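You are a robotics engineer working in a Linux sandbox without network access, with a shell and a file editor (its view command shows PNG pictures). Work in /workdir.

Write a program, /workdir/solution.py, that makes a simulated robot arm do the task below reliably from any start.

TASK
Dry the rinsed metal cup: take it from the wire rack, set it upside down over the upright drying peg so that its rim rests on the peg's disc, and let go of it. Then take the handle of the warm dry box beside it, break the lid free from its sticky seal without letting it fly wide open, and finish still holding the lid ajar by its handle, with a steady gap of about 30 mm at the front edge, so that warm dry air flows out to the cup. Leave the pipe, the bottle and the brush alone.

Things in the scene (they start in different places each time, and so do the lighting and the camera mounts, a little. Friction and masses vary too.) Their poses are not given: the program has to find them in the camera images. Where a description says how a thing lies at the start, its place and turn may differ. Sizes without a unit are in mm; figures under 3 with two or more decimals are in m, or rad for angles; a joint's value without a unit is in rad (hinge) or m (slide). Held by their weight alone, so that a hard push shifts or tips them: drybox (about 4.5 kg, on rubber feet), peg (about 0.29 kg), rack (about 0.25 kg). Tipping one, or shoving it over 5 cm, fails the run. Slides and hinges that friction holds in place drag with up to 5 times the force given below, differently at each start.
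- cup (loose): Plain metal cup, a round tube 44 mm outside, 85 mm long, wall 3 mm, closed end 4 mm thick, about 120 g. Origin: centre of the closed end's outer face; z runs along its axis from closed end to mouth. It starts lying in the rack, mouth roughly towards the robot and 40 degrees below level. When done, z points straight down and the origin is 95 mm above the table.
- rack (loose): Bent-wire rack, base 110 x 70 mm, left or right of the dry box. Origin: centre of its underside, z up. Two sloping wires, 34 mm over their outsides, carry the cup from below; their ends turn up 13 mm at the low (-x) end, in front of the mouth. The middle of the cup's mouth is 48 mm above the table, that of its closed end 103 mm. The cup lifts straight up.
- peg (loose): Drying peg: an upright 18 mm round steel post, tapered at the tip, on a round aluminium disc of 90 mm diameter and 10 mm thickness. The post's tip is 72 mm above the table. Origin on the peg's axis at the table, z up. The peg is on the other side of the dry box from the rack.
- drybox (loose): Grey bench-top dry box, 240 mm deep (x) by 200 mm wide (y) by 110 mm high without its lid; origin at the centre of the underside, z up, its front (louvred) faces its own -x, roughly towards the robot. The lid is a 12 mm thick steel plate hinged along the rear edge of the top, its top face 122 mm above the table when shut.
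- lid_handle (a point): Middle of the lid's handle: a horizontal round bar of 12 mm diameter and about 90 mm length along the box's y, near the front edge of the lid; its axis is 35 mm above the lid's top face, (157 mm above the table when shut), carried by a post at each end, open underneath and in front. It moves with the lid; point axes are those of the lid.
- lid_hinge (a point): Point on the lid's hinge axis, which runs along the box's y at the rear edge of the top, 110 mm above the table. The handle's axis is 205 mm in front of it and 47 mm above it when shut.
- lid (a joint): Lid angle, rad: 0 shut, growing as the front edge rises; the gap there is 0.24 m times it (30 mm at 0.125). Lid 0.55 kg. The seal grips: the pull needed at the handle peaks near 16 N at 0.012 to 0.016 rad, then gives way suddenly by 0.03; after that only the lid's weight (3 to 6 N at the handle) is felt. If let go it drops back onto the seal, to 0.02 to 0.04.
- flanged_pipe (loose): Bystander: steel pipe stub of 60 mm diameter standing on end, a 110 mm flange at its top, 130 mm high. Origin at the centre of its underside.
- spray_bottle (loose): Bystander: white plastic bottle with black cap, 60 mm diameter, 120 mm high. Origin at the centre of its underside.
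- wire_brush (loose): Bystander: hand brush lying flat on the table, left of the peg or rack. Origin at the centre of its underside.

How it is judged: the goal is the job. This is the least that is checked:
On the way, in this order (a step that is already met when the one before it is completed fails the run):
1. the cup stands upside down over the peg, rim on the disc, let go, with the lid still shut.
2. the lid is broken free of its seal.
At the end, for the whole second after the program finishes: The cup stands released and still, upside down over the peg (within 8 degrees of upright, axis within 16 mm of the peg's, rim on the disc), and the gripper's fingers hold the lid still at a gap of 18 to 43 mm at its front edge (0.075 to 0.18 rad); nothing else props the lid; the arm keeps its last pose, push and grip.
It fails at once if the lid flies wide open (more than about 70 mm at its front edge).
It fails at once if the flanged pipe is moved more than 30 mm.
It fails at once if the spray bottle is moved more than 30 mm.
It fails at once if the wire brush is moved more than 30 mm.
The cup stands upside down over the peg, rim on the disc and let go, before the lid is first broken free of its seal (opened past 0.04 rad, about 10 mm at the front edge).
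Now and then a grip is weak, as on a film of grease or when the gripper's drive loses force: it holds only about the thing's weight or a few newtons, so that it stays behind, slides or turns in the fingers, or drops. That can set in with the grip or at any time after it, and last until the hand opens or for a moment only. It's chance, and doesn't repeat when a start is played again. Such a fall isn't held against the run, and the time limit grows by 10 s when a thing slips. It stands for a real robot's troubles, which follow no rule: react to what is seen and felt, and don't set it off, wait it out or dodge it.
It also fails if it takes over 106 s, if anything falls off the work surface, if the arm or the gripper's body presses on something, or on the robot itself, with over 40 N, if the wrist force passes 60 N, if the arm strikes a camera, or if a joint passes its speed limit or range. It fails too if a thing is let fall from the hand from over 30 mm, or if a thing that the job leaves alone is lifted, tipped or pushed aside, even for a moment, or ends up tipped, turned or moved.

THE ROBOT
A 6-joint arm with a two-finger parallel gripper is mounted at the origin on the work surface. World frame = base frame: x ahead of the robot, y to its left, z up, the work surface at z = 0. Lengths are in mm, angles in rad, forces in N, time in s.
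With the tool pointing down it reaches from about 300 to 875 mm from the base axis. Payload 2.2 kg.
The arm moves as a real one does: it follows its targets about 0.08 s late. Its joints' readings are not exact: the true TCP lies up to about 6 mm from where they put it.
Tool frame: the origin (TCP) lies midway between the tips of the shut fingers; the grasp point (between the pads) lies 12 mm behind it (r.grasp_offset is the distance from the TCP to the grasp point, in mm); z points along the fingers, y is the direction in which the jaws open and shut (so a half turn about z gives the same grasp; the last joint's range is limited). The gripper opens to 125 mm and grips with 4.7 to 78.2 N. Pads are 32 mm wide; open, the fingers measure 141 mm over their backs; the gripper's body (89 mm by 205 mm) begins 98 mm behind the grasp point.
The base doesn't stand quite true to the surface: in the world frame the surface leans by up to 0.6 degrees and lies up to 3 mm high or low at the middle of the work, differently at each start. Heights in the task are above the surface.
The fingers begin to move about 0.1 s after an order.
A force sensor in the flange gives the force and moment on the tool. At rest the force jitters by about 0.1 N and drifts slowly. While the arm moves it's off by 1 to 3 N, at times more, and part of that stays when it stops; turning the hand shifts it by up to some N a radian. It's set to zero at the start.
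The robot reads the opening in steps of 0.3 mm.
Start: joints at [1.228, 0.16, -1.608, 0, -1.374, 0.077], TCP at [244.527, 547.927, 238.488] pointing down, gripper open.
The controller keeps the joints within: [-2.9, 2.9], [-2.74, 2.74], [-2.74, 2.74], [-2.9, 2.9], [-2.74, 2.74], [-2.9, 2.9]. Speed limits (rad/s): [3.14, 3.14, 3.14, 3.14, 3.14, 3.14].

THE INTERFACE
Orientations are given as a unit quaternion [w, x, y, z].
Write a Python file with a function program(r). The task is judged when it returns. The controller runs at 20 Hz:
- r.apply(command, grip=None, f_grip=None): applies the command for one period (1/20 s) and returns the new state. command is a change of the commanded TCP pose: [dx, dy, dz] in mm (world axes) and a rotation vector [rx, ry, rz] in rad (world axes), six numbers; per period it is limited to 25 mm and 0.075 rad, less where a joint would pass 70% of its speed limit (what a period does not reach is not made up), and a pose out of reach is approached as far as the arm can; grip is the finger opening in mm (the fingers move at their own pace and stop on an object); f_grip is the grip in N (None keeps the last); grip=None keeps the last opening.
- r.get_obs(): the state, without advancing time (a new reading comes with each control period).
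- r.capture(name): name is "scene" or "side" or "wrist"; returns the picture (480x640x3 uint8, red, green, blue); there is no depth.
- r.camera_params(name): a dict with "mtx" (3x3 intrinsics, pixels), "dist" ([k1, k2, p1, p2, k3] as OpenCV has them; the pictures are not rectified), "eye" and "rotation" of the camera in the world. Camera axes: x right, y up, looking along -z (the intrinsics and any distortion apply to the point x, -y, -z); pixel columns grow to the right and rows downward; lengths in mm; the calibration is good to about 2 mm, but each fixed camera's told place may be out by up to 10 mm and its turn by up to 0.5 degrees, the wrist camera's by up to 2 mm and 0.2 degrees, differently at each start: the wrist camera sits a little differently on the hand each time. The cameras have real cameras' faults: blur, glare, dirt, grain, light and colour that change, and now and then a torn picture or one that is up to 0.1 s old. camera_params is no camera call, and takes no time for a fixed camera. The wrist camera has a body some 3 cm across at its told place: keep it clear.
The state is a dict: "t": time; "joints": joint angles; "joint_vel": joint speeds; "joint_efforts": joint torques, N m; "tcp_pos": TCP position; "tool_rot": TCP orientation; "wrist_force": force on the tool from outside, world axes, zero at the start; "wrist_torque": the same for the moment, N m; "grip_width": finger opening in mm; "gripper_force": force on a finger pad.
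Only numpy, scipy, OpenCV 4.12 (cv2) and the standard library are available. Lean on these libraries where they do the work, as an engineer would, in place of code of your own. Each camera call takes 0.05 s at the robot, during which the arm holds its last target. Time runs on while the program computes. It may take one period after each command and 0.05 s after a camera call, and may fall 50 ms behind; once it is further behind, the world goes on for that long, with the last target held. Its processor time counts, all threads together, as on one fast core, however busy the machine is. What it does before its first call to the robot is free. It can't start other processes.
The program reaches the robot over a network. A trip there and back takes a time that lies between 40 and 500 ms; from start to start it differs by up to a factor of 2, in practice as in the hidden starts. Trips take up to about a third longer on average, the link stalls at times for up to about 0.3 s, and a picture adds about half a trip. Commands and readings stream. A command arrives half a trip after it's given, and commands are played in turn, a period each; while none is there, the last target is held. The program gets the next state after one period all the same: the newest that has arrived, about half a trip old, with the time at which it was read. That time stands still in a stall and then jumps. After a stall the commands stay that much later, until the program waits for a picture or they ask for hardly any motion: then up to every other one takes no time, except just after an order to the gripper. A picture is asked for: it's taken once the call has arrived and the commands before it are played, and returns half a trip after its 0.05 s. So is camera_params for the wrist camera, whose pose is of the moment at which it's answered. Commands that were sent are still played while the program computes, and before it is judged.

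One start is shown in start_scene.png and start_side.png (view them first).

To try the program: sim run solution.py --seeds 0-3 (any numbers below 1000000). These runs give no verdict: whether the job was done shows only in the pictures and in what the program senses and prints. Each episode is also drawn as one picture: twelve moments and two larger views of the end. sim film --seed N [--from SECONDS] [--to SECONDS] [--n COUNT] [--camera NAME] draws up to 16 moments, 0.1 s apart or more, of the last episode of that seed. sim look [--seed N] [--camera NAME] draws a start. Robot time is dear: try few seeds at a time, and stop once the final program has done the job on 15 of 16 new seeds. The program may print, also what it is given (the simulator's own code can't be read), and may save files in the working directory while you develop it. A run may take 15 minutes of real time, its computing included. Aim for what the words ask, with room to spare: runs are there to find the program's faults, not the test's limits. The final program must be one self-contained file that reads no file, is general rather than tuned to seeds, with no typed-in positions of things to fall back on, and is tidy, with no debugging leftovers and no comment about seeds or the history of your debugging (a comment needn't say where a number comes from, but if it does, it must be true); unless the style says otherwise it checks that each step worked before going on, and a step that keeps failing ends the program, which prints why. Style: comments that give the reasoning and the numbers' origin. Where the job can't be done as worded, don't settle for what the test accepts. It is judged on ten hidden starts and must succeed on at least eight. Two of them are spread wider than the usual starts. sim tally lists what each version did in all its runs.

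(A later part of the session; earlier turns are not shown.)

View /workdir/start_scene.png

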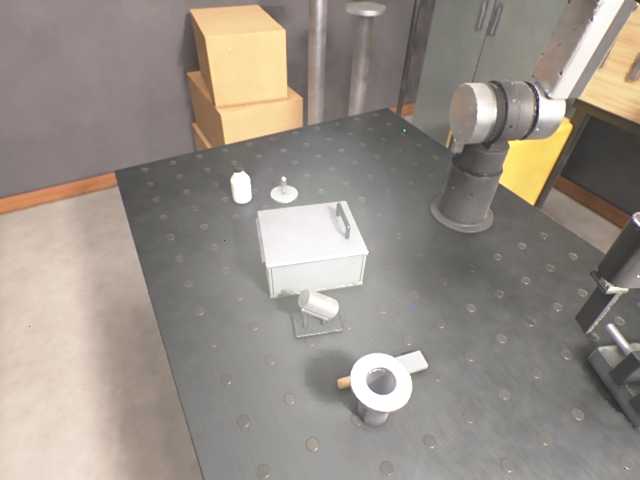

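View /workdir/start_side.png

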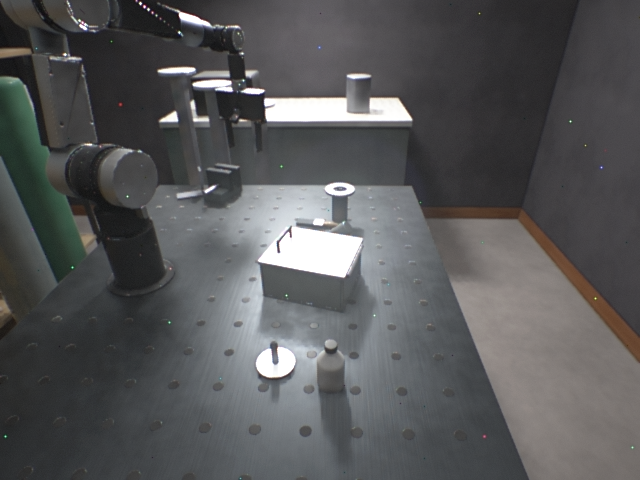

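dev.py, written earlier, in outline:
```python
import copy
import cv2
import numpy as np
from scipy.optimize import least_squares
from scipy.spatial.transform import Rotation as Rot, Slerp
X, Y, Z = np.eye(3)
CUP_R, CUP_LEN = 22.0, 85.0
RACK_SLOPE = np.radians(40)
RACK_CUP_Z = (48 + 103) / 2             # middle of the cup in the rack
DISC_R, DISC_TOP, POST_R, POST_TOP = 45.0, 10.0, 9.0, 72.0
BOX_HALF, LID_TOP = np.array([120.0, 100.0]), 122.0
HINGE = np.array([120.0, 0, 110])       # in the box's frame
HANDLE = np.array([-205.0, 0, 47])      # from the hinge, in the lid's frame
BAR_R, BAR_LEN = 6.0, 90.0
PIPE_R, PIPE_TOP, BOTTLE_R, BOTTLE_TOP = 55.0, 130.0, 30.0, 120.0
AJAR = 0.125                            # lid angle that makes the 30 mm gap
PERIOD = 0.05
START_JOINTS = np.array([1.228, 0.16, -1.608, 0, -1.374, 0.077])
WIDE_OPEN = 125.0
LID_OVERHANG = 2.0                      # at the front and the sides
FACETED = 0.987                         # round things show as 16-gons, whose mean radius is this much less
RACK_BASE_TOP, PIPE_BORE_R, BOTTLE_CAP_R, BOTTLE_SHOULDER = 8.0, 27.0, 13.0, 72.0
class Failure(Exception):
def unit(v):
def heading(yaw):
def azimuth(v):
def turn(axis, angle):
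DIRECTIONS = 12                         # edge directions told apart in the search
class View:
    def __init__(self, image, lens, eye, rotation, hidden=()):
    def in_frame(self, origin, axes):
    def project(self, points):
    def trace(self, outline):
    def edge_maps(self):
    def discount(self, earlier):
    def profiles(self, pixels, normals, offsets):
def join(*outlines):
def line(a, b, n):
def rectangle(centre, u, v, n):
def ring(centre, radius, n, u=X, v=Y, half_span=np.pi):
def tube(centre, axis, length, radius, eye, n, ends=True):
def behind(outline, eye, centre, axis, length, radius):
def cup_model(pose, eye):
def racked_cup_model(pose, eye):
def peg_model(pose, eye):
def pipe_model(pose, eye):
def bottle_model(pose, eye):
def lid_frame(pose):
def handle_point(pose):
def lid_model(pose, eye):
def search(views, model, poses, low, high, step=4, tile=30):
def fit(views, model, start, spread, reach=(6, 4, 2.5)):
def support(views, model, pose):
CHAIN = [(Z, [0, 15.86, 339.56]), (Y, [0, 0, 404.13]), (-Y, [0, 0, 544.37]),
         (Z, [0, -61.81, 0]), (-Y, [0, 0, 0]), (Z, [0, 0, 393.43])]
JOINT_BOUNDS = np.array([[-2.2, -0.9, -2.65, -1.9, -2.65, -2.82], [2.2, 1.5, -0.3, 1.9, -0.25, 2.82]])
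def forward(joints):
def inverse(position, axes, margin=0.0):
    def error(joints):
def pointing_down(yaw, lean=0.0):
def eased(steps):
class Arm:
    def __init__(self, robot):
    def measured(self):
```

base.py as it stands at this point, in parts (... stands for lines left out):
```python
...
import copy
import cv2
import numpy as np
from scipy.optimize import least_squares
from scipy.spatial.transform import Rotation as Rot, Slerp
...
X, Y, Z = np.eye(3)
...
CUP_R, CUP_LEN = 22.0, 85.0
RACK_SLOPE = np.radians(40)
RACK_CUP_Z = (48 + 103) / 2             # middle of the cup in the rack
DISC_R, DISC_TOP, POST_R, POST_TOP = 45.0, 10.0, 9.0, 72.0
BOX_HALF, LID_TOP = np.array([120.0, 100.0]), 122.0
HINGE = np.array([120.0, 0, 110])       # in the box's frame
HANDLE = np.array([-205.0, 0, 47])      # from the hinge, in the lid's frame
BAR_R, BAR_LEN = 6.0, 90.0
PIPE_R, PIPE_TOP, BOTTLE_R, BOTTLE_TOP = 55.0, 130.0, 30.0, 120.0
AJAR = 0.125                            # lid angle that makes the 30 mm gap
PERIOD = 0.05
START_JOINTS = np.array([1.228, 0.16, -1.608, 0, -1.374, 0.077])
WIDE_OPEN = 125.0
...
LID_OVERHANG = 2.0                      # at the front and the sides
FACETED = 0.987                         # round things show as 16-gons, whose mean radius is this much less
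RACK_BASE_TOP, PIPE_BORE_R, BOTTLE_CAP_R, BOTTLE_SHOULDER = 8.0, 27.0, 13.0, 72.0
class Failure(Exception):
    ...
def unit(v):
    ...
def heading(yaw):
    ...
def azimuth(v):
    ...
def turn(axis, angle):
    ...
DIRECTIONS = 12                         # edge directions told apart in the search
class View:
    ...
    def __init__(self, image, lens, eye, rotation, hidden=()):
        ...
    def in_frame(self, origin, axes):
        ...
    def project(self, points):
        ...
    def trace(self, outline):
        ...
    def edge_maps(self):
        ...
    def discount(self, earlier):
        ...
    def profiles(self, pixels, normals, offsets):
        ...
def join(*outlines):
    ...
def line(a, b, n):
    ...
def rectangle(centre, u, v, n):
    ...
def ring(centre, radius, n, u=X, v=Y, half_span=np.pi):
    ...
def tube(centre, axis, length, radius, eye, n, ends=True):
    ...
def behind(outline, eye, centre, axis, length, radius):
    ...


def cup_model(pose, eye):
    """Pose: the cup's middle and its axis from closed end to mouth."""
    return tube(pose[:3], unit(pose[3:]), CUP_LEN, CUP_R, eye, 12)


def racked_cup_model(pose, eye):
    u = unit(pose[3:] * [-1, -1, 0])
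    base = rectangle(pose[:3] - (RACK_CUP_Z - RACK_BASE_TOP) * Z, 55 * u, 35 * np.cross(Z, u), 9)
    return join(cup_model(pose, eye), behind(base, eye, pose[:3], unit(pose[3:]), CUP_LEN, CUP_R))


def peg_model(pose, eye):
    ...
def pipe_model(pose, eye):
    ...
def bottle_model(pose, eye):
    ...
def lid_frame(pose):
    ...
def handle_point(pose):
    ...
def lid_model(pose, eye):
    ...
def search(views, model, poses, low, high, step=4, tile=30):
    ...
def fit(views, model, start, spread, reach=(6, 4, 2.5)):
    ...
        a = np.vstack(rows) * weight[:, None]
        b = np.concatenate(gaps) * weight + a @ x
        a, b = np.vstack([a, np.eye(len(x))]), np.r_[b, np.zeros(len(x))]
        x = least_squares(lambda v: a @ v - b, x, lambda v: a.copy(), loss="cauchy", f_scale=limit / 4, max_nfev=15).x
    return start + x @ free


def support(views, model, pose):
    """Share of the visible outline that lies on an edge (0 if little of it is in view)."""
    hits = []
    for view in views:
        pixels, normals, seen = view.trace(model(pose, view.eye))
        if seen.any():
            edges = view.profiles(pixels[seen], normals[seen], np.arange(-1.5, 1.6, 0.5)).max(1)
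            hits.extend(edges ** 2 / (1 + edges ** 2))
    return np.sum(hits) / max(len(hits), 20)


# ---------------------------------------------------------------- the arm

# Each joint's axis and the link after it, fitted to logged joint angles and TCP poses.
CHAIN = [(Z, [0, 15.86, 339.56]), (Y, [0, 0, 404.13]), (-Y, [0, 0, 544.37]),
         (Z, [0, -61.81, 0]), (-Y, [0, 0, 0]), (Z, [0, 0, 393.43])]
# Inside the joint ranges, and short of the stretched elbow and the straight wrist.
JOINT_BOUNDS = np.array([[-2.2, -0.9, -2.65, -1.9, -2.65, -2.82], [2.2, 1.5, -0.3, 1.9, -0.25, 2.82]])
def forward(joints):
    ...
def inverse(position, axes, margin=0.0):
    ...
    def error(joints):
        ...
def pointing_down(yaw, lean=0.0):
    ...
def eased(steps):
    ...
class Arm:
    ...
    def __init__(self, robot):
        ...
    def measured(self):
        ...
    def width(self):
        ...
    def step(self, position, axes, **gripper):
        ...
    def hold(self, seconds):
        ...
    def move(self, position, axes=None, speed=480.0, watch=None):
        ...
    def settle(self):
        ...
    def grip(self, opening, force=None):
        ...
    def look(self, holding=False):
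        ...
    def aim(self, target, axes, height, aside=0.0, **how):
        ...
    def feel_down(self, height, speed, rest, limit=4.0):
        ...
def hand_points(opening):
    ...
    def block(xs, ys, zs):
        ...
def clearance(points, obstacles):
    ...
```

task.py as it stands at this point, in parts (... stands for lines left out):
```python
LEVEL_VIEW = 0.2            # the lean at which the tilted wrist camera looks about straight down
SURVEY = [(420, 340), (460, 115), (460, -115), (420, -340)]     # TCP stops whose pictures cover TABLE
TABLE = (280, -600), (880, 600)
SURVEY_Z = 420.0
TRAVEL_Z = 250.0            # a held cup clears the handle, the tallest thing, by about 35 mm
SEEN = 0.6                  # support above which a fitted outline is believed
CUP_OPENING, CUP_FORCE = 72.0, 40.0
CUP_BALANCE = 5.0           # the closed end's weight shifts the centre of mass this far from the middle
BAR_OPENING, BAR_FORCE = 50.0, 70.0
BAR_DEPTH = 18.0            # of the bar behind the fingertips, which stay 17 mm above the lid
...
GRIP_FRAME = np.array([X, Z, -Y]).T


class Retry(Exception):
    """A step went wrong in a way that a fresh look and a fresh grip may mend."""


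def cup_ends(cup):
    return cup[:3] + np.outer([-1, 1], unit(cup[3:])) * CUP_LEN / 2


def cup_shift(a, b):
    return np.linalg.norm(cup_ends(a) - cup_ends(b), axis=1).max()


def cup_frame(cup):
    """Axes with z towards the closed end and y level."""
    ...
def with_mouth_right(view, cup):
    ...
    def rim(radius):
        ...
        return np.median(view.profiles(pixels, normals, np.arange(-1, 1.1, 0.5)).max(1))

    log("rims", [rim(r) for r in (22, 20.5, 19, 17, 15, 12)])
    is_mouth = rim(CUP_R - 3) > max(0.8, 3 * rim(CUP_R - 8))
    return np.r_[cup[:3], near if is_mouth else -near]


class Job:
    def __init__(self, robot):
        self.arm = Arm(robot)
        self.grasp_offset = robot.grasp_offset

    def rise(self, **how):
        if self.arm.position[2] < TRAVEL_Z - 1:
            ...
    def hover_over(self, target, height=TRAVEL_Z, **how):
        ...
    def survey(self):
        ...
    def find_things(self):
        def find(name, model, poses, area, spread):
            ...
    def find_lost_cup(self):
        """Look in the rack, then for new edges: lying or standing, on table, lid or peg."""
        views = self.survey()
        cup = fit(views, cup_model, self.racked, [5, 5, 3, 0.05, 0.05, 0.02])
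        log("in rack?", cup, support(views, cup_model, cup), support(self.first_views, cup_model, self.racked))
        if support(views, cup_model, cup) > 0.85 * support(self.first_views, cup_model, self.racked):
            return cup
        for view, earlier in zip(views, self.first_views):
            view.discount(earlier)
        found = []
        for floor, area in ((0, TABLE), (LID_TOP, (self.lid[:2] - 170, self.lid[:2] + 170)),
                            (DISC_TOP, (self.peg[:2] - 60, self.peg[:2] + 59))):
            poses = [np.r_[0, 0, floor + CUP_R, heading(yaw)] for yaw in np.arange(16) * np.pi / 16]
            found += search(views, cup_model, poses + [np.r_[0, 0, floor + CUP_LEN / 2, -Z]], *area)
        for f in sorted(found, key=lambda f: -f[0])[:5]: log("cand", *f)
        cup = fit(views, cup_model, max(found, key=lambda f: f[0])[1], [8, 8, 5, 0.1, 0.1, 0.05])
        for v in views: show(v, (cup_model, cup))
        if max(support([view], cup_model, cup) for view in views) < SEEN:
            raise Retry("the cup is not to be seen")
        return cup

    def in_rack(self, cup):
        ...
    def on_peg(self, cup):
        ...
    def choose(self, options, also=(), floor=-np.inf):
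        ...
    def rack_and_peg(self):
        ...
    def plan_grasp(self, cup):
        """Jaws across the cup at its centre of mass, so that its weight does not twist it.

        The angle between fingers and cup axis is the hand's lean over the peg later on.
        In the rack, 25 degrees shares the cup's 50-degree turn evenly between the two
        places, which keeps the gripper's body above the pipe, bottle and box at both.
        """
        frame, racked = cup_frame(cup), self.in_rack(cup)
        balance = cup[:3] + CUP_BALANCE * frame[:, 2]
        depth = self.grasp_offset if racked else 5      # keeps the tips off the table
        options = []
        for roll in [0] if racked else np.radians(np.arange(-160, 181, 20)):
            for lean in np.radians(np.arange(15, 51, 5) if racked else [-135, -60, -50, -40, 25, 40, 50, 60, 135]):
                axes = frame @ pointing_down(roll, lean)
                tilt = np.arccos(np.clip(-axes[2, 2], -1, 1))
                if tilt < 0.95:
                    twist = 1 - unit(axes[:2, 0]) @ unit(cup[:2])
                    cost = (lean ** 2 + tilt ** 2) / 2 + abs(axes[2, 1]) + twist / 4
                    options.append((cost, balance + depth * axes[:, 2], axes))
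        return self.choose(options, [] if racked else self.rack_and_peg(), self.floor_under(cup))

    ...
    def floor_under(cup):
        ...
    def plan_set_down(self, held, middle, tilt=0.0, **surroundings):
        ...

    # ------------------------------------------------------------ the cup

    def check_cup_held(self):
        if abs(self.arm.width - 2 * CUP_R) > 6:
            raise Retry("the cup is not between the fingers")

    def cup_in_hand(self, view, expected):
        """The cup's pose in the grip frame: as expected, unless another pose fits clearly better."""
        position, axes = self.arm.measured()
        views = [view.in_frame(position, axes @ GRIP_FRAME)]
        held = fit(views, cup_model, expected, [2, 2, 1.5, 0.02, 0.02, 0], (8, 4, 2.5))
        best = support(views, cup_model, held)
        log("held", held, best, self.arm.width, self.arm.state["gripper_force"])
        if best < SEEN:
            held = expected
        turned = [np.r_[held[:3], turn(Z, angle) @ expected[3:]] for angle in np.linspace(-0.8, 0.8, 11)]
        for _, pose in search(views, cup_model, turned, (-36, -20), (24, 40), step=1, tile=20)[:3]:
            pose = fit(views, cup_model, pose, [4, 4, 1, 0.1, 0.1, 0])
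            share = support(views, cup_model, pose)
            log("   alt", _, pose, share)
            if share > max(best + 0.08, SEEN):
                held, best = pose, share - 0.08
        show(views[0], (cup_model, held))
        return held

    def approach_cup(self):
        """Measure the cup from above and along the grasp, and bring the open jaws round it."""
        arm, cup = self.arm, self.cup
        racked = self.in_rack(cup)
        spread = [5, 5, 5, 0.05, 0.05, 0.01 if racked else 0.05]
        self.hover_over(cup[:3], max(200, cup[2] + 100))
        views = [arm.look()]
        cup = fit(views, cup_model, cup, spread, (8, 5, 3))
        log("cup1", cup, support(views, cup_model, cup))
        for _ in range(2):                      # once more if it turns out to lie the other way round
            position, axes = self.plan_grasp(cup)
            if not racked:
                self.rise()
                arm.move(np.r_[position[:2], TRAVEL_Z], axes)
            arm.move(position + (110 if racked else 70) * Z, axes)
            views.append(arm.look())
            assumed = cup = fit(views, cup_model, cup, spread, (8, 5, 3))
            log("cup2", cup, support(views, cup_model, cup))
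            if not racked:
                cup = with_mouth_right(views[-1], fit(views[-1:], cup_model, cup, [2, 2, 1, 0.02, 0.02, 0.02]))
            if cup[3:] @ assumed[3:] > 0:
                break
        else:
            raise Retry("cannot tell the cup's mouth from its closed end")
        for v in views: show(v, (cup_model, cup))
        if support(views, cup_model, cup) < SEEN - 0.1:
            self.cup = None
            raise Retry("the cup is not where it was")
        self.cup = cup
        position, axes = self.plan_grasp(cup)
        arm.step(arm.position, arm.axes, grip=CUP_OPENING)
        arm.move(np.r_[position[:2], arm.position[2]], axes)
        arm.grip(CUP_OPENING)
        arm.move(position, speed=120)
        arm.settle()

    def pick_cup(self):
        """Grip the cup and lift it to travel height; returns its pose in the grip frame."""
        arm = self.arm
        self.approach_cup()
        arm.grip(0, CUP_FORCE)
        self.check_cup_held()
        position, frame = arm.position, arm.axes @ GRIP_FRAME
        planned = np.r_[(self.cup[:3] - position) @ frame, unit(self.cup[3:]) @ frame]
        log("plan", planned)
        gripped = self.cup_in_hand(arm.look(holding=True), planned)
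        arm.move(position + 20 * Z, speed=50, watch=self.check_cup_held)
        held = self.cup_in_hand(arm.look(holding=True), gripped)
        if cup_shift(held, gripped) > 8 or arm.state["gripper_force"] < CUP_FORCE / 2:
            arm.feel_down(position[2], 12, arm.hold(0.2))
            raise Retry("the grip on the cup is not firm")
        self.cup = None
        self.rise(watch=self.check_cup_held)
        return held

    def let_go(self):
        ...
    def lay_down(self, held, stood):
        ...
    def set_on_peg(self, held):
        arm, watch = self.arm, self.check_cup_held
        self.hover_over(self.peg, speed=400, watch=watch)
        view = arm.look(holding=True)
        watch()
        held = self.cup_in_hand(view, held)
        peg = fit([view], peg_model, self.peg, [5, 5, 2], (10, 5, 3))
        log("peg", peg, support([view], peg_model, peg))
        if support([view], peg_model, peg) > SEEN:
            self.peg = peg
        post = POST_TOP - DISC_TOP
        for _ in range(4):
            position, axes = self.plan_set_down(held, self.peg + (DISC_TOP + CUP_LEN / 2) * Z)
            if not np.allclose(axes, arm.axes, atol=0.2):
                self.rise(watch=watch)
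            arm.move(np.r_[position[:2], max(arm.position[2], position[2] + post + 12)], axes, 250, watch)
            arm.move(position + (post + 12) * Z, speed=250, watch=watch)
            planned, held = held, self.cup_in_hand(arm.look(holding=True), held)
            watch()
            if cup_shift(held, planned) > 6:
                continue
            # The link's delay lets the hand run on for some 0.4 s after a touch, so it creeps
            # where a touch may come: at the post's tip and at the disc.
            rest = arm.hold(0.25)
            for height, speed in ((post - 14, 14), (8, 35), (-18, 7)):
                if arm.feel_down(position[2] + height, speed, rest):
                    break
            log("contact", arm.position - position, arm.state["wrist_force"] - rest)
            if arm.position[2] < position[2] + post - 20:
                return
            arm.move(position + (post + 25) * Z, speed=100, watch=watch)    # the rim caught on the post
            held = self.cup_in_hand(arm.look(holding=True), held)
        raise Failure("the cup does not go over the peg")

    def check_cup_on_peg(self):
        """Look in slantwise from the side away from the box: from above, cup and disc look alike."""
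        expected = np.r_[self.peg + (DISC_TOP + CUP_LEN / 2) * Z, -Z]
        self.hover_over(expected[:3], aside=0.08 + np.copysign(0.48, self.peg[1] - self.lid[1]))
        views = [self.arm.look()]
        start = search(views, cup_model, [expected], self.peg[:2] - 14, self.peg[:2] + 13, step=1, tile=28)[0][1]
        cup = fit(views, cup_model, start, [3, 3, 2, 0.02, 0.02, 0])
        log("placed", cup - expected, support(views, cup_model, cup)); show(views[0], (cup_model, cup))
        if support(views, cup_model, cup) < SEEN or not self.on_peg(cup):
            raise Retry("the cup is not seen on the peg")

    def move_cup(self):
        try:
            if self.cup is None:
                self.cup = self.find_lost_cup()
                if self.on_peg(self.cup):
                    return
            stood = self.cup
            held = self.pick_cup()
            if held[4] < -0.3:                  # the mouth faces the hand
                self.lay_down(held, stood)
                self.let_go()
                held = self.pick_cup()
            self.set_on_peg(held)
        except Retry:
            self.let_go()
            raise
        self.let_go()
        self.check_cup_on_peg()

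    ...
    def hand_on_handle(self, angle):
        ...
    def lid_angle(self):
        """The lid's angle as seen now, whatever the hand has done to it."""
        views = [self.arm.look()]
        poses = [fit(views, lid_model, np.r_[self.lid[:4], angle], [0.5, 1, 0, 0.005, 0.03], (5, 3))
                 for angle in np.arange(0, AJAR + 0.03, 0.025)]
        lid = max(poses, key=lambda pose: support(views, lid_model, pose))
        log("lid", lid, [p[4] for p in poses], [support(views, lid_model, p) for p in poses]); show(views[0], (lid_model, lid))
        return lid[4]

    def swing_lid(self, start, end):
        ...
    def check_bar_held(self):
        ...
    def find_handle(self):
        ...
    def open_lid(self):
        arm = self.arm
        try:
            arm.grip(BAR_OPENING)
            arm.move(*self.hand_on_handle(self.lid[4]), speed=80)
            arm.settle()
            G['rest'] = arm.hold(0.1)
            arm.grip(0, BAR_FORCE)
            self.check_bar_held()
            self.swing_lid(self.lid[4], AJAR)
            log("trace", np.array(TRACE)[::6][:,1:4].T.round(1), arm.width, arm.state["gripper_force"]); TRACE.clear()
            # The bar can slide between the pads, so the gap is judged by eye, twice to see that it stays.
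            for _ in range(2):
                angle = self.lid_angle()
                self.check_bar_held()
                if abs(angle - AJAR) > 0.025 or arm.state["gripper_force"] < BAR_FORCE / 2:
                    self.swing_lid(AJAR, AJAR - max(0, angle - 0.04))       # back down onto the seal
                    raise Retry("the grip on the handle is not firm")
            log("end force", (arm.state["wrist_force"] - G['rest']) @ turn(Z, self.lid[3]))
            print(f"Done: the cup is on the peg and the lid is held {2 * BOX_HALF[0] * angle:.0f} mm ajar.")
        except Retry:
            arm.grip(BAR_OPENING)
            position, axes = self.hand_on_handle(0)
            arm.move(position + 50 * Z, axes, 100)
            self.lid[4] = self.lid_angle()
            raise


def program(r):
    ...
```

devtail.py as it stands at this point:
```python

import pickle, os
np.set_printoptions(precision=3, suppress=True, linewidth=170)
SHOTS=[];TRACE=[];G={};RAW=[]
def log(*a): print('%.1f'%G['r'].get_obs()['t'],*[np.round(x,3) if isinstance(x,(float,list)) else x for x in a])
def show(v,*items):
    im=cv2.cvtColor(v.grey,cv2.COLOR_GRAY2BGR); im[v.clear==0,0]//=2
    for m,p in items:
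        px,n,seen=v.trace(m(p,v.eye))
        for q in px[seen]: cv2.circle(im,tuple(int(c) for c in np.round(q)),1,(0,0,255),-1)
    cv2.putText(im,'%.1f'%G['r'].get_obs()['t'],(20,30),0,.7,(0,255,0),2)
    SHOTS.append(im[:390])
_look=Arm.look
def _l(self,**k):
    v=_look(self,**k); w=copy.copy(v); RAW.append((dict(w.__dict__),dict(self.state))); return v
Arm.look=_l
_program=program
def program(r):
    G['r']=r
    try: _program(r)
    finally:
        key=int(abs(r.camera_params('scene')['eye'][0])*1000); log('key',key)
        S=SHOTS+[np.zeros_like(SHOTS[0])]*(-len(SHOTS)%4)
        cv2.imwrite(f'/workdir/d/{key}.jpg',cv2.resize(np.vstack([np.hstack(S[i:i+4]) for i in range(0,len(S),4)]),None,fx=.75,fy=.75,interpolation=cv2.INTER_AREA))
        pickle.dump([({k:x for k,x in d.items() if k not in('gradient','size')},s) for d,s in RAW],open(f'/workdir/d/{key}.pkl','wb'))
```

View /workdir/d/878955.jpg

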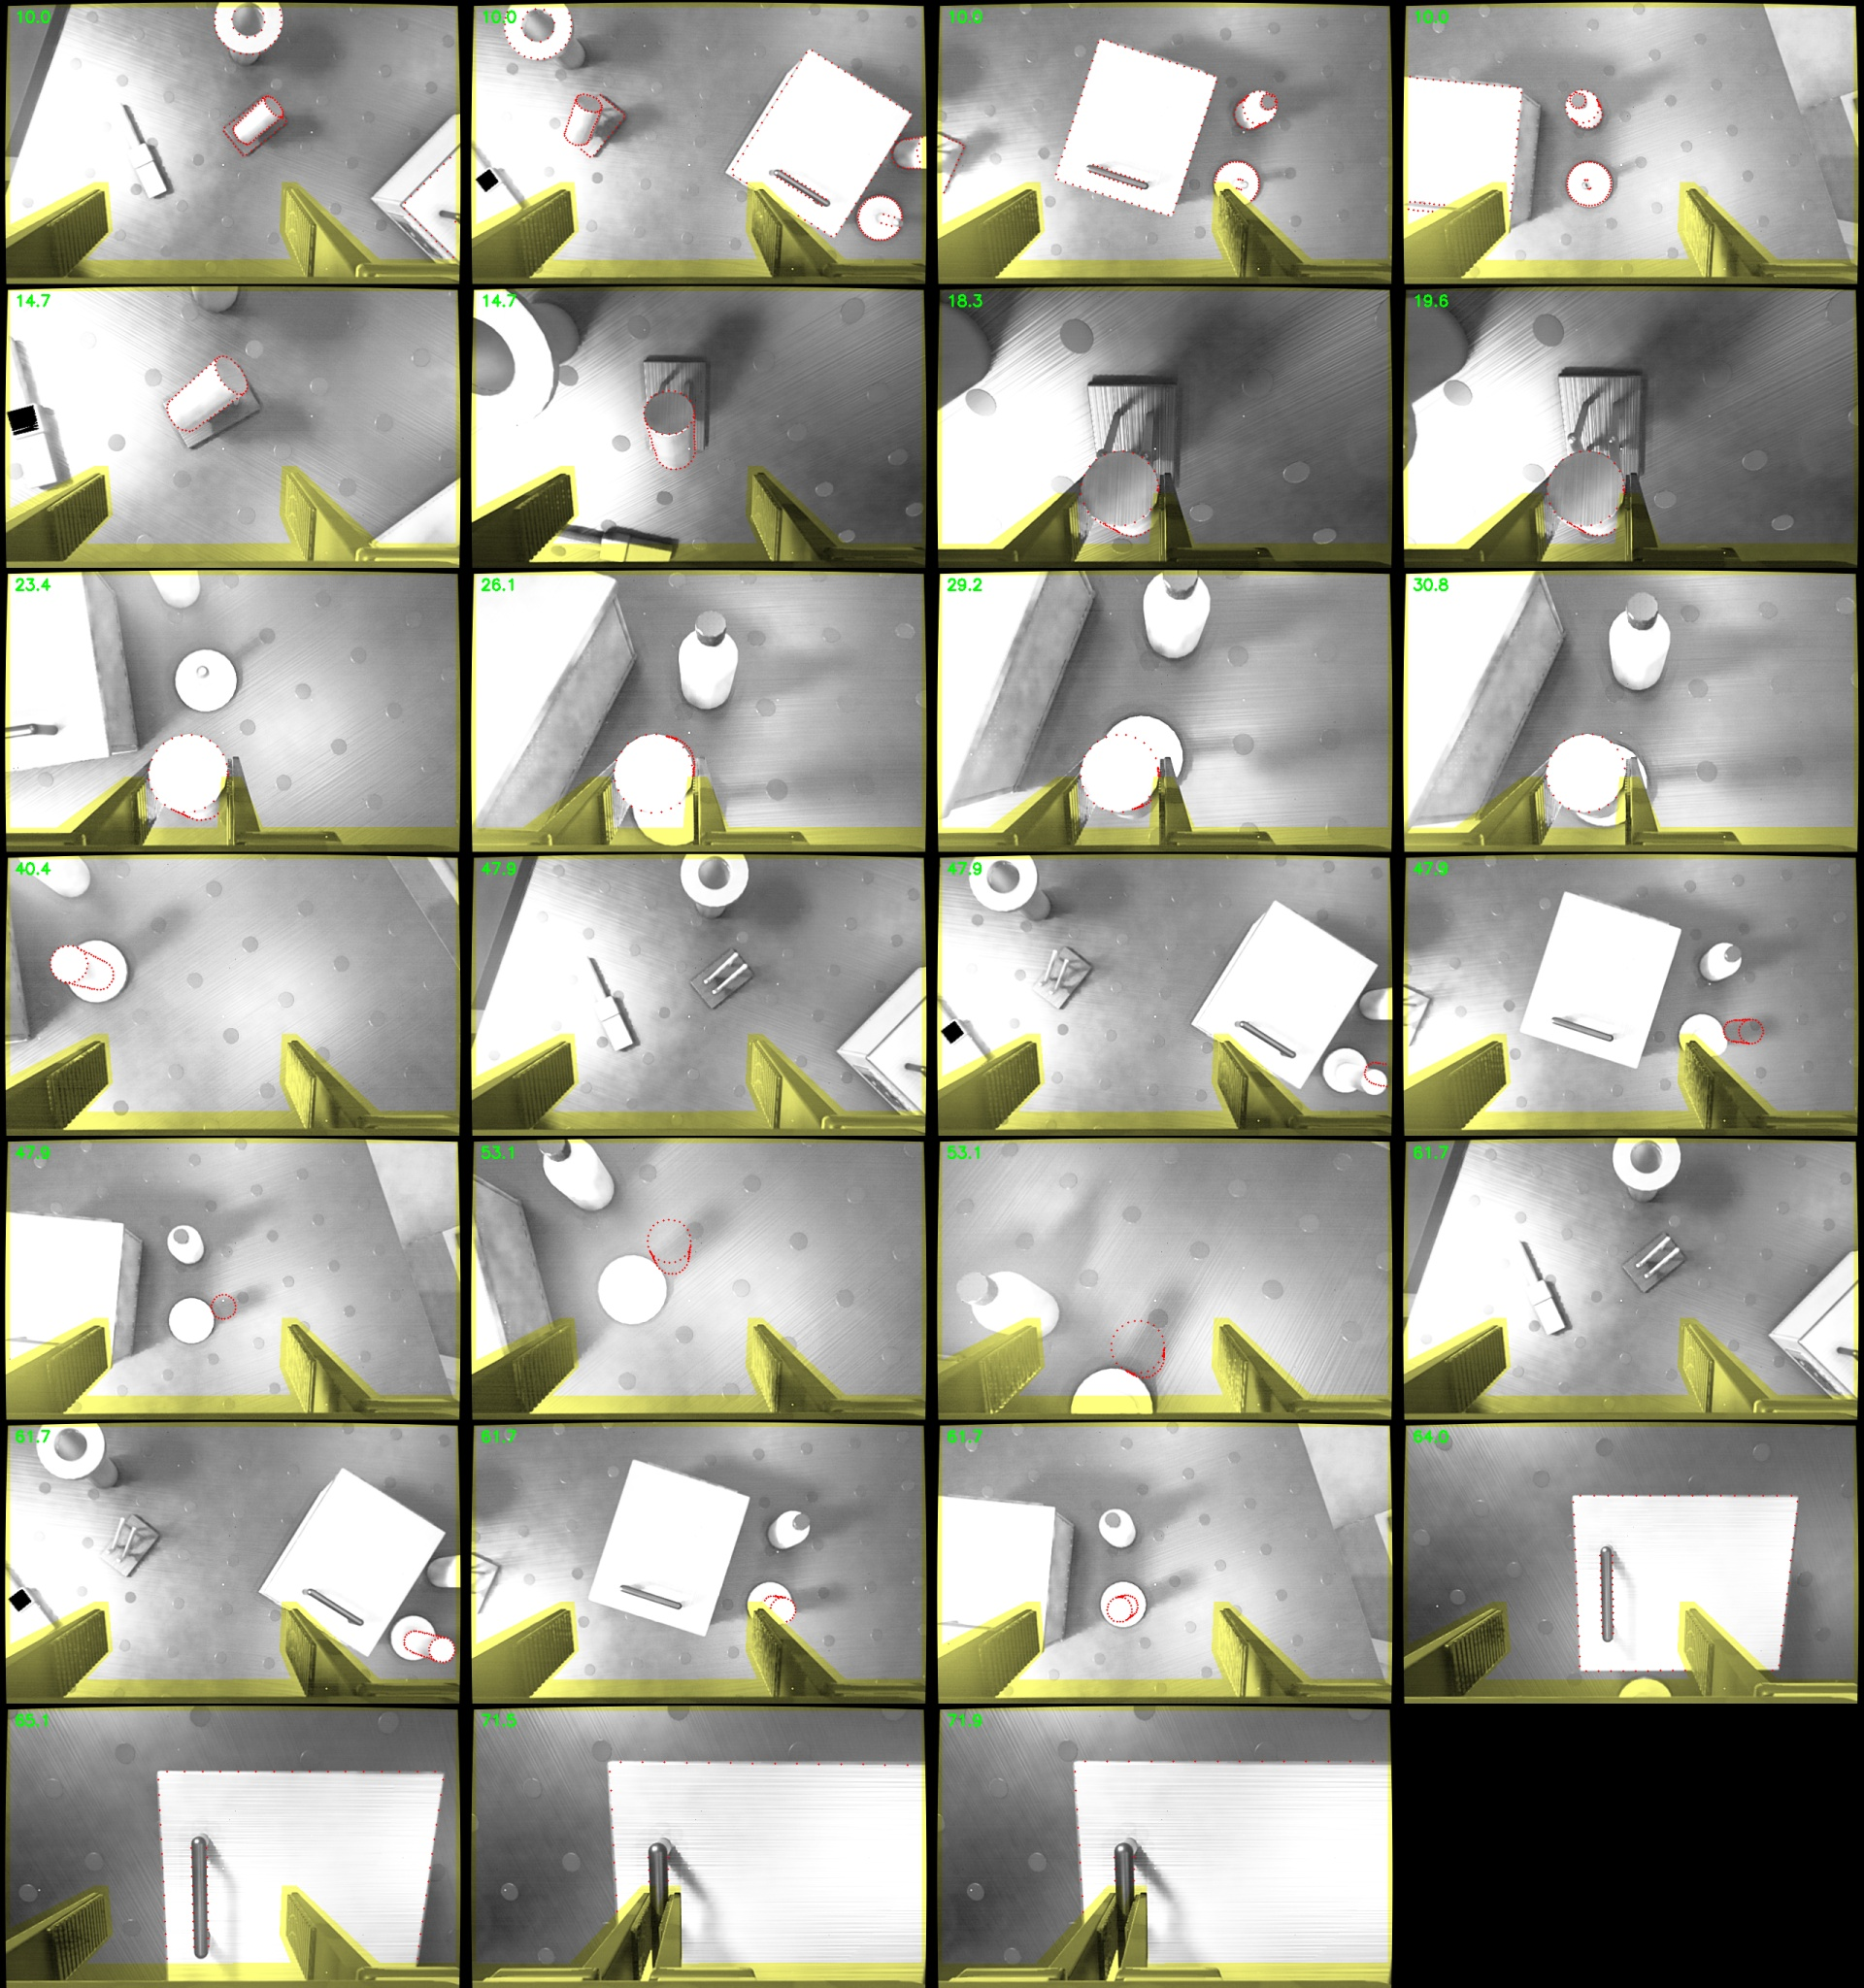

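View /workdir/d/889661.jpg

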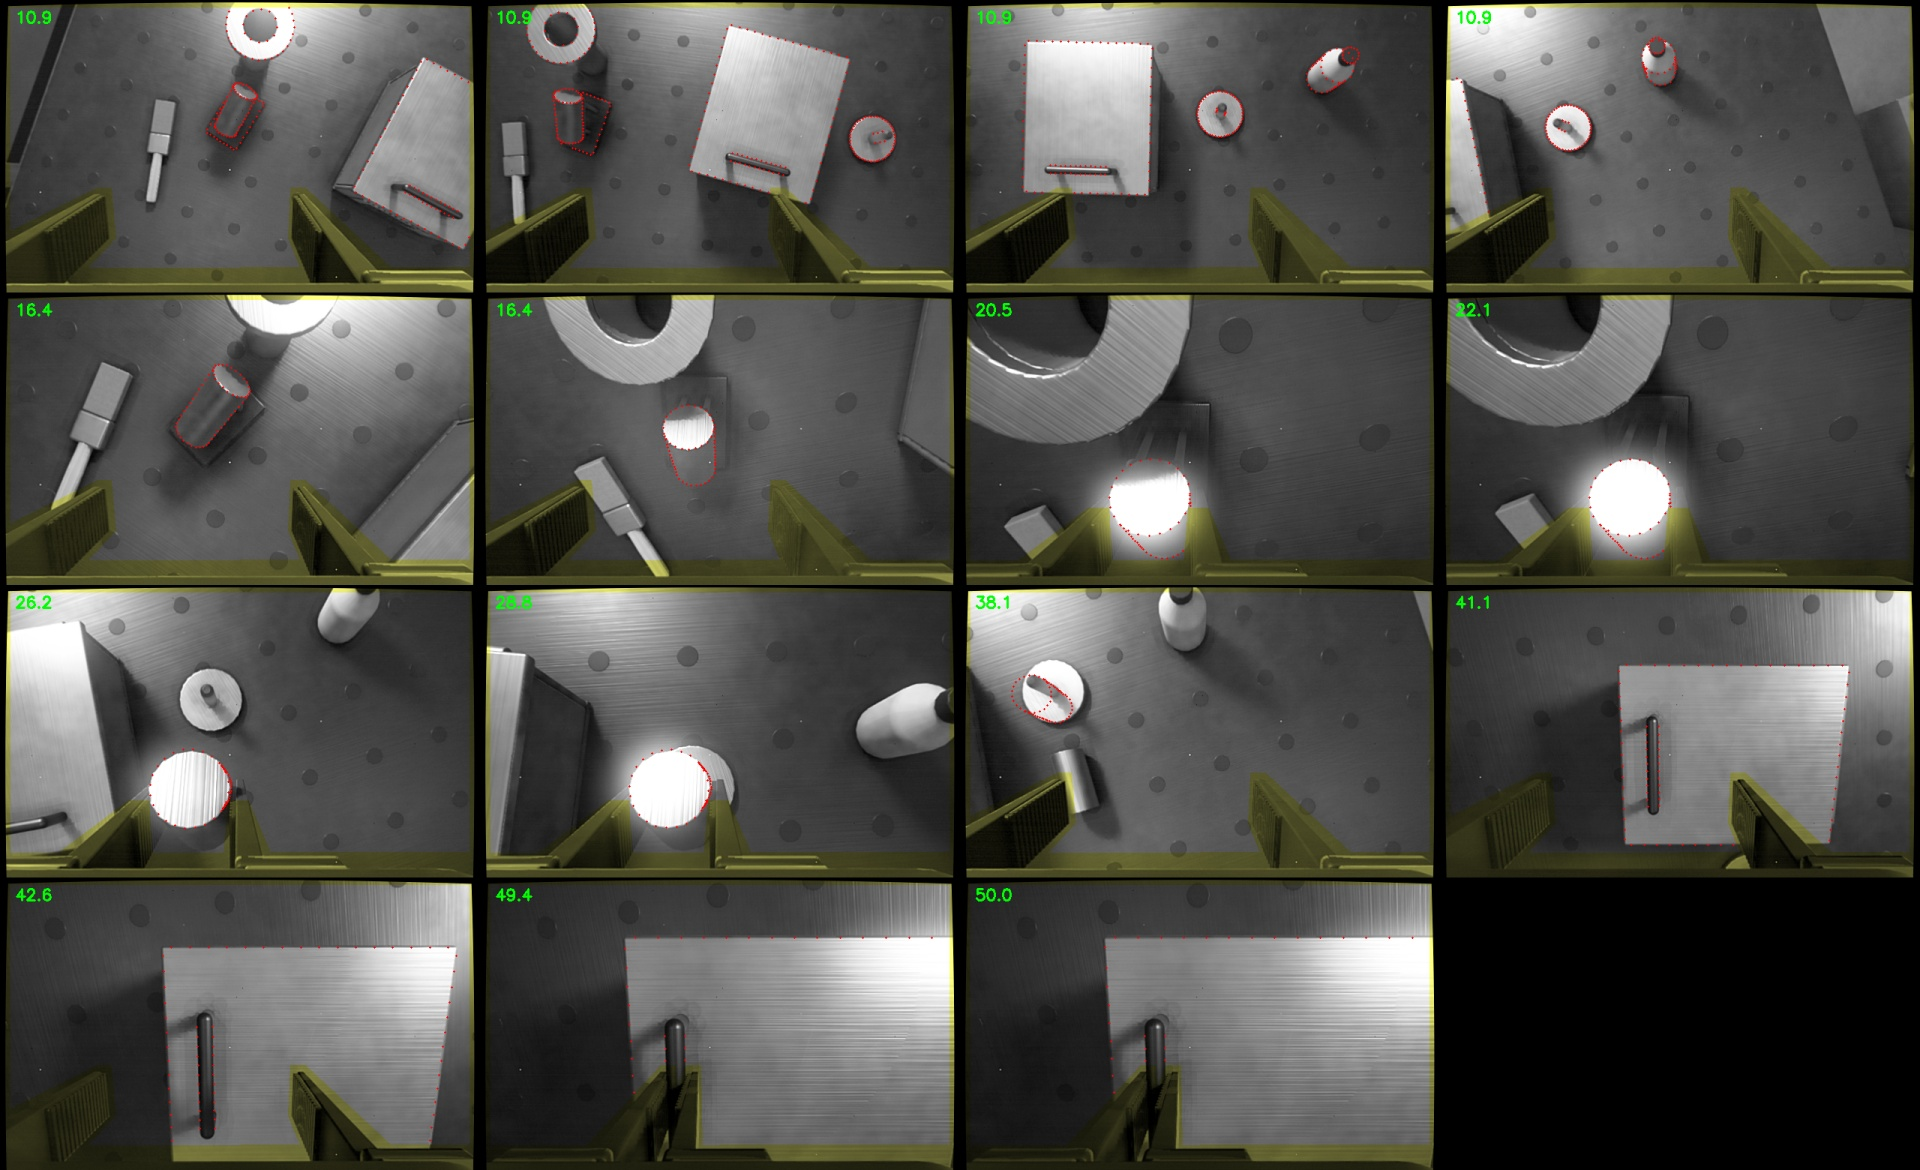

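```bash
cd /workdir; python3 - <<'E'
def rep(a,b):
    global s
    assert a in s,a
    s=s.replace(a,b)
s=open('base.py').read()
a=s.index("def support("); b=s.index("# ---------------------------------------------------------------- the arm")
s=s[:a]+'''def hits(view, outline):
    """For each visible point of the outline, how surely it lies on an edge (0..1)."""
    pixels, normals, seen = view.trace(outline)
    edges = view.profiles(pixels, normals, np.arange(-1.5, 1.6, 0.5)).max(1)[seen]
    return edges ** 2 / (1 + edges ** 2)


def support(views, model, pose):
    """Share of the visible outline that lies on an edge (less if little of it is in view)."""
    sure = np.concatenate([hits(view, model(pose, view.eye)) for view in views])
    return sure.sum() / max(len(sure), 20)


'''+s[b:]
rep('''def racked_cup_model''','''def cup_ends(cup):
    """The middles of the closed end and of the mouth."""
    return cup[:3] + np.outer([-1, 1], unit(cup[3:])) * CUP_LEN / 2


def held_end_model(pose, eye):
    """One end of a held cup, in the grip frame. Pose: that end's middle and the cup's axis."""
    return ring(pose[:3], CUP_R, 48, Z, np.cross(Z, unit(pose[3:])))


def racked_cup_model''')
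open('base.py','w').write(s)
s=open('task.py').read()
rep('''def cup_ends(cup):
    return cup[:3] + np.outer([-1, 1], unit(cup[3:])) * CUP_LEN / 2


''','')
rep('''class Job:''','''def track_held_cup(view, expected, tolerance):
    """The held cup's pose, from a view in the grip frame.

    The camera looks nearly along the cup. The near end is sharp and shows any slip
    (3 mm for a turn of 5 degrees), so the cup's direction is only measured afresh,
    from the faint sliver of the far end, if the near end has moved by `tolerance`.
    """
    way = np.sign(expected[4])
    before = np.r_[expected[:3] - way * CUP_LEN / 2 * expected[3:], way * expected[3:]]
    spread = [3, 3, 1.5, 0, 0, 0]
    near = fit([view], held_end_model, before, spread, (10, 5, 2.5))
    share = support([view], held_end_model, near)
    turned = [np.r_[before[:3], turn(Z, angle) @ before[3:]] for angle in (-0.7, -0.35, 0, 0.35)]
    other = search([view], held_end_model, turned, (-40, -60), (59, 19), step=1, tile=20)[0][1]
    other = fit([view], held_end_model, other, spread)
    log("near", near - before, share, other - before, support([view], held_end_model, other))
    if support([view], held_end_model, other) > max(SEEN, share + 0.15):
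        near = other
    elif share < SEEN:
        return expected
    if np.linalg.norm(np.cross(near[:3] - before[:3], unit(before[:3] - view.eye))) < tolerance:
        return np.r_[near[:3] + CUP_LEN / 2 * before[3:], expected[3:]]

    def evidence(angle):
        axis = turn(Z, angle) @ before[3:]
        far = held_end_model(np.r_[near[:3] + CUP_LEN * axis, axis], view.eye)
        return np.sum(hits(view, behind(far, view.eye, near[:3], axis, 0, CUP_R - 1)) - 0.55) - abs(angle)

    angles = np.arange(-1, 0.6, 0.015)
    axis = turn(Z, max(angles, key=evidence)) @ before[3:]
    log("turned", max(angles, key=evidence), evidence(max(angles, key=evidence)))
    return np.r_[near[:3] + CUP_LEN / 2 * axis, way * axis]


class Job:''')
a=s.index("    def cup_in_hand"); b=s.index("    def approach_cup")
s=s[:a]+'''    def cup_in_hand(self, view, expected, tolerance=3.0):
        self.check_cup_held()
        position, axes = self.arm.measured()
        view = view.in_frame(position, axes @ GRIP_FRAME)
        held = track_held_cup(view, expected, tolerance)
        log("held", held, self.arm.width, self.arm.state["gripper_force"]); show(view, (cup_model, held))
        return held

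'''+s[b:]
rep("arm.look(holding=True), planned)","arm.look(holding=True), planned, tolerance=8)")
rep("        watch()\n        held = self","        held = self")
rep("            watch()\n            if cup_shift","            if cup_shift")
a=s.index("    def check_cup_on_peg"); b=s.index("    def move_cup")
s=s[:a]+'''    def seen_on_peg(self, views):
        """Whether the cup's closed end shows above the peg.

        Only its outline against the table counts: in front of the disc the cup can be
        white on white, and the bare post and its shadow have edges much like the cup's.
        """
        def top_model(pose, eye):
            points, tangents, _ = ring(pose, CUP_R, 40)
            on_disc = eye + (points - eye) * (eye[2] - self.peg[2] - DISC_TOP) / (eye[2] - pose[2])
            return points, tangents, np.linalg.norm((on_disc - self.peg)[:, :2], axis=1) > DISC_R + 5

        expected = self.peg + (DISC_TOP + CUP_LEN) * Z
        top = search(views, top_model, [expected], self.peg[:2] - 14, self.peg[:2] + 13, step=1, tile=28)[0][1]
        top = fit(views, top_model, top, [2, 2, 2], (3, 2))
        log("placed", top - expected, support(views, top_model, top)); show(views[0], (top_model, top))
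        return support(views, top_model, top) > SEEN + 0.1

    def check_cup_on_peg(self):
        """Look at about 40 degrees from above the box, which shifts the cup's top off the disc."""
        side = np.sign(self.peg[1] - self.lid[1])
        axes = turn(X, 0.35 * side) @ pointing_down(0, LEVEL_VIEW)
        self.arm.aim(self.peg + (DISC_TOP + CUP_LEN) * Z, axes, TRAVEL_Z, aside=0.08 - 0.4 * side)
        if not self.seen_on_peg([self.arm.look()]):
            raise Retry("the cup is not seen on the peg")

'''+s[b:]
rep('''        """Look in the rack, then for new edges: lying or standing, on table, lid or peg."""
        views = self.survey()
''','''        """Look on the peg and in the rack, then for new edges: lying or standing, on table, lid or disc."""
        views = self.survey()
        peg = search(views, peg_model, [self.peg], self.peg[:2] - 60, self.peg[:2] + 59)[0][1]
        self.peg = fit(views, peg_model, peg, [5, 5, 1])        # the falling cup may have nudged it
        if self.seen_on_peg(views):
            return np.r_[self.peg + (DISC_TOP + CUP_LEN / 2) * Z, -Z]
''')
rep("np.arange(15, 51, 5) if racked","np.arange(30, 56, 5) if racked")
rep('''In the rack, 25 degrees shares the cup's 50-degree turn evenly between the two
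        places, which''','''In the rack, 30 degrees shares the cup's 50-degree turn between the two places,
        which''')
rep('''            self.swing_lid(self.lid[4], AJAR)
''','''            bias = self.lid_angle() - self.lid[4]
            self.swing_lid(self.lid[4], AJAR)
''')
rep("angle = self.lid_angle()\n","angle = self.lid_angle() - bias\n")
rep('log("lid", lid, [p[4] for p in poses], [support(views, lid_model, p) for p in poses])','log("lid", lid, support(views, lid_model, lid))')
open('task.py','w').write(s)
E
cat base.py task.py devtail.py > dev.py
cat > t3.py <<'E'
import dev
from dev import *
dev.log=lambda *a:print('    ',*[np.round(x,2) if not isinstance(x,str) else x for x in a])
def loadv(key):
    out=[]
    for d,s in pickle.load(open(f'd/{key}.pkl','rb')):
        v=View.__new__(View); v.__dict__=d
        sm=cv2.GaussianBlur(v.grey.astype(np.float32),(0,0),1.0)
        v.gradient=np.dstack([cv2.Sobel(sm, cv2.CV_32F, dx, 1 - dx, scale=1 / 8) for dx in (1, 0)])*v.clear[...,None]
        v.size=cv2.magnitude(*cv2.split(v.gradient)); out.append((v,s))
    return out
if __name__=='__main__':
  for key,plan in ((878955,[-2.5,-7.17,0,-.5,.866,0]),(889661,[-2.87,-7.4,0,-.574,.819,0]),(895439,[-2.1,-7,0,-.423,.906,0])):
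    for v,s in loadv(key):
        if abs(s['grip_width']-44)<2:
            print(key,s['t']);track_held_cup(v.in_frame(s['tcp_pos'],Rot.from_quat(s['tool_rot'],scalar_first=True).as_matrix()@GRIP_FRAME),np.array(plan),0)
E
python3 t3.py
```

```text
878955 18.2583
     near [-2.52  5.78  0.1   0.    0.    0.  ] 0.92 [-2.54  5.94  0.11  0.    0.    0.  ] 0.92
     turned 0.02 5.49
878955 19.5
     near [-2.34  5.39 -0.01  0.    0.    0.  ] 0.93 [-2.45  5.76  0.07  0.    0.    0.  ] 0.93
     turned 0.02 5.51
878955 23.3583
     near [-1.14  0.14 -0.93  0.    0.    0.  ] 0.93 [-1.9  -1.85 -1.46  0.33  0.12  0.  ] 0.89
     turned 0.01 3.07
878955 26.025
     near [-0.99  0.33 -0.86  0.    0.    0.  ] 0.79 [-0.96  0.3  -0.87  0.    0.    0.  ] 0.79
     turned -0.13 0.06
878955 29.1
     near [-0.78 -0.12 -1.02  0.    0.    0.  ] 0.7 [-3.77  3.99  0.4   0.33  0.12  0.  ] 0.7
     turned -0.01 3.24
878955 30.7
     near [-0.93 -0.15 -0.95  0.    0.    0.  ] 0.92 [-2.99  2.42  0.03  0.33  0.12  0.  ] 0.89
     turned 0.05 4.85
889661 20.4083
     near [-0.88  1.1   1.45  0.    0.    0.  ] 0.94 [-0.84  1.01  1.45  0.    0.    0.  ] 0.94
     turned 0.01 2.63
889661 22.0
     near [-0.85  0.9   1.48  0.    0.    0.  ] 0.99 [-0.85  0.95  1.49  0.    0.    0.  ] 0.99
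     turned 0.01 2.98
889661 26.1
     near [-0.95  1.89  1.76  0.    0.    0.  ] 1.0 [-0.97  1.94  1.78  0.    0.    0.  ] 1.0
     turned -0.32 1.44
889661 28.7333
     near [-0.9   2.29  1.86  0.    0.    0.  ] 0.99 [-1.72 -1.99  1.05  0.66  0.18  0.  ] 0.98
     turned -0.47 2.05
895439 17.9583
     near [-2.25  2.37 -0.44  0.    0.    0.  ] 0.94 [-2.31  2.52 -0.41  0.    0.    0.  ] 0.94
     turned 0.01 1.7
895439 19.225
     near [-2.31  2.4  -0.41  0.    0.    0.  ] 0.9 [-2.38  2.54 -0.38  0.    0.    0.  ] 0.9
     turned -0.01 1.0
895439 23.1667
     near [-2.12  2.32 -0.4   0.    0.    0.  ] 0.99 [-2.17  2.44 -0.39  0.    0.    0.  ] 0.99
     turned 0.01 0.72
895439 25.5
     near [-1.8   1.19 -0.85  0.    0.    0.  ] 0.96 [-1.85  1.29 -0.83  0.    0.    0.  ] 0.96
     turned 0.11 4.3
```

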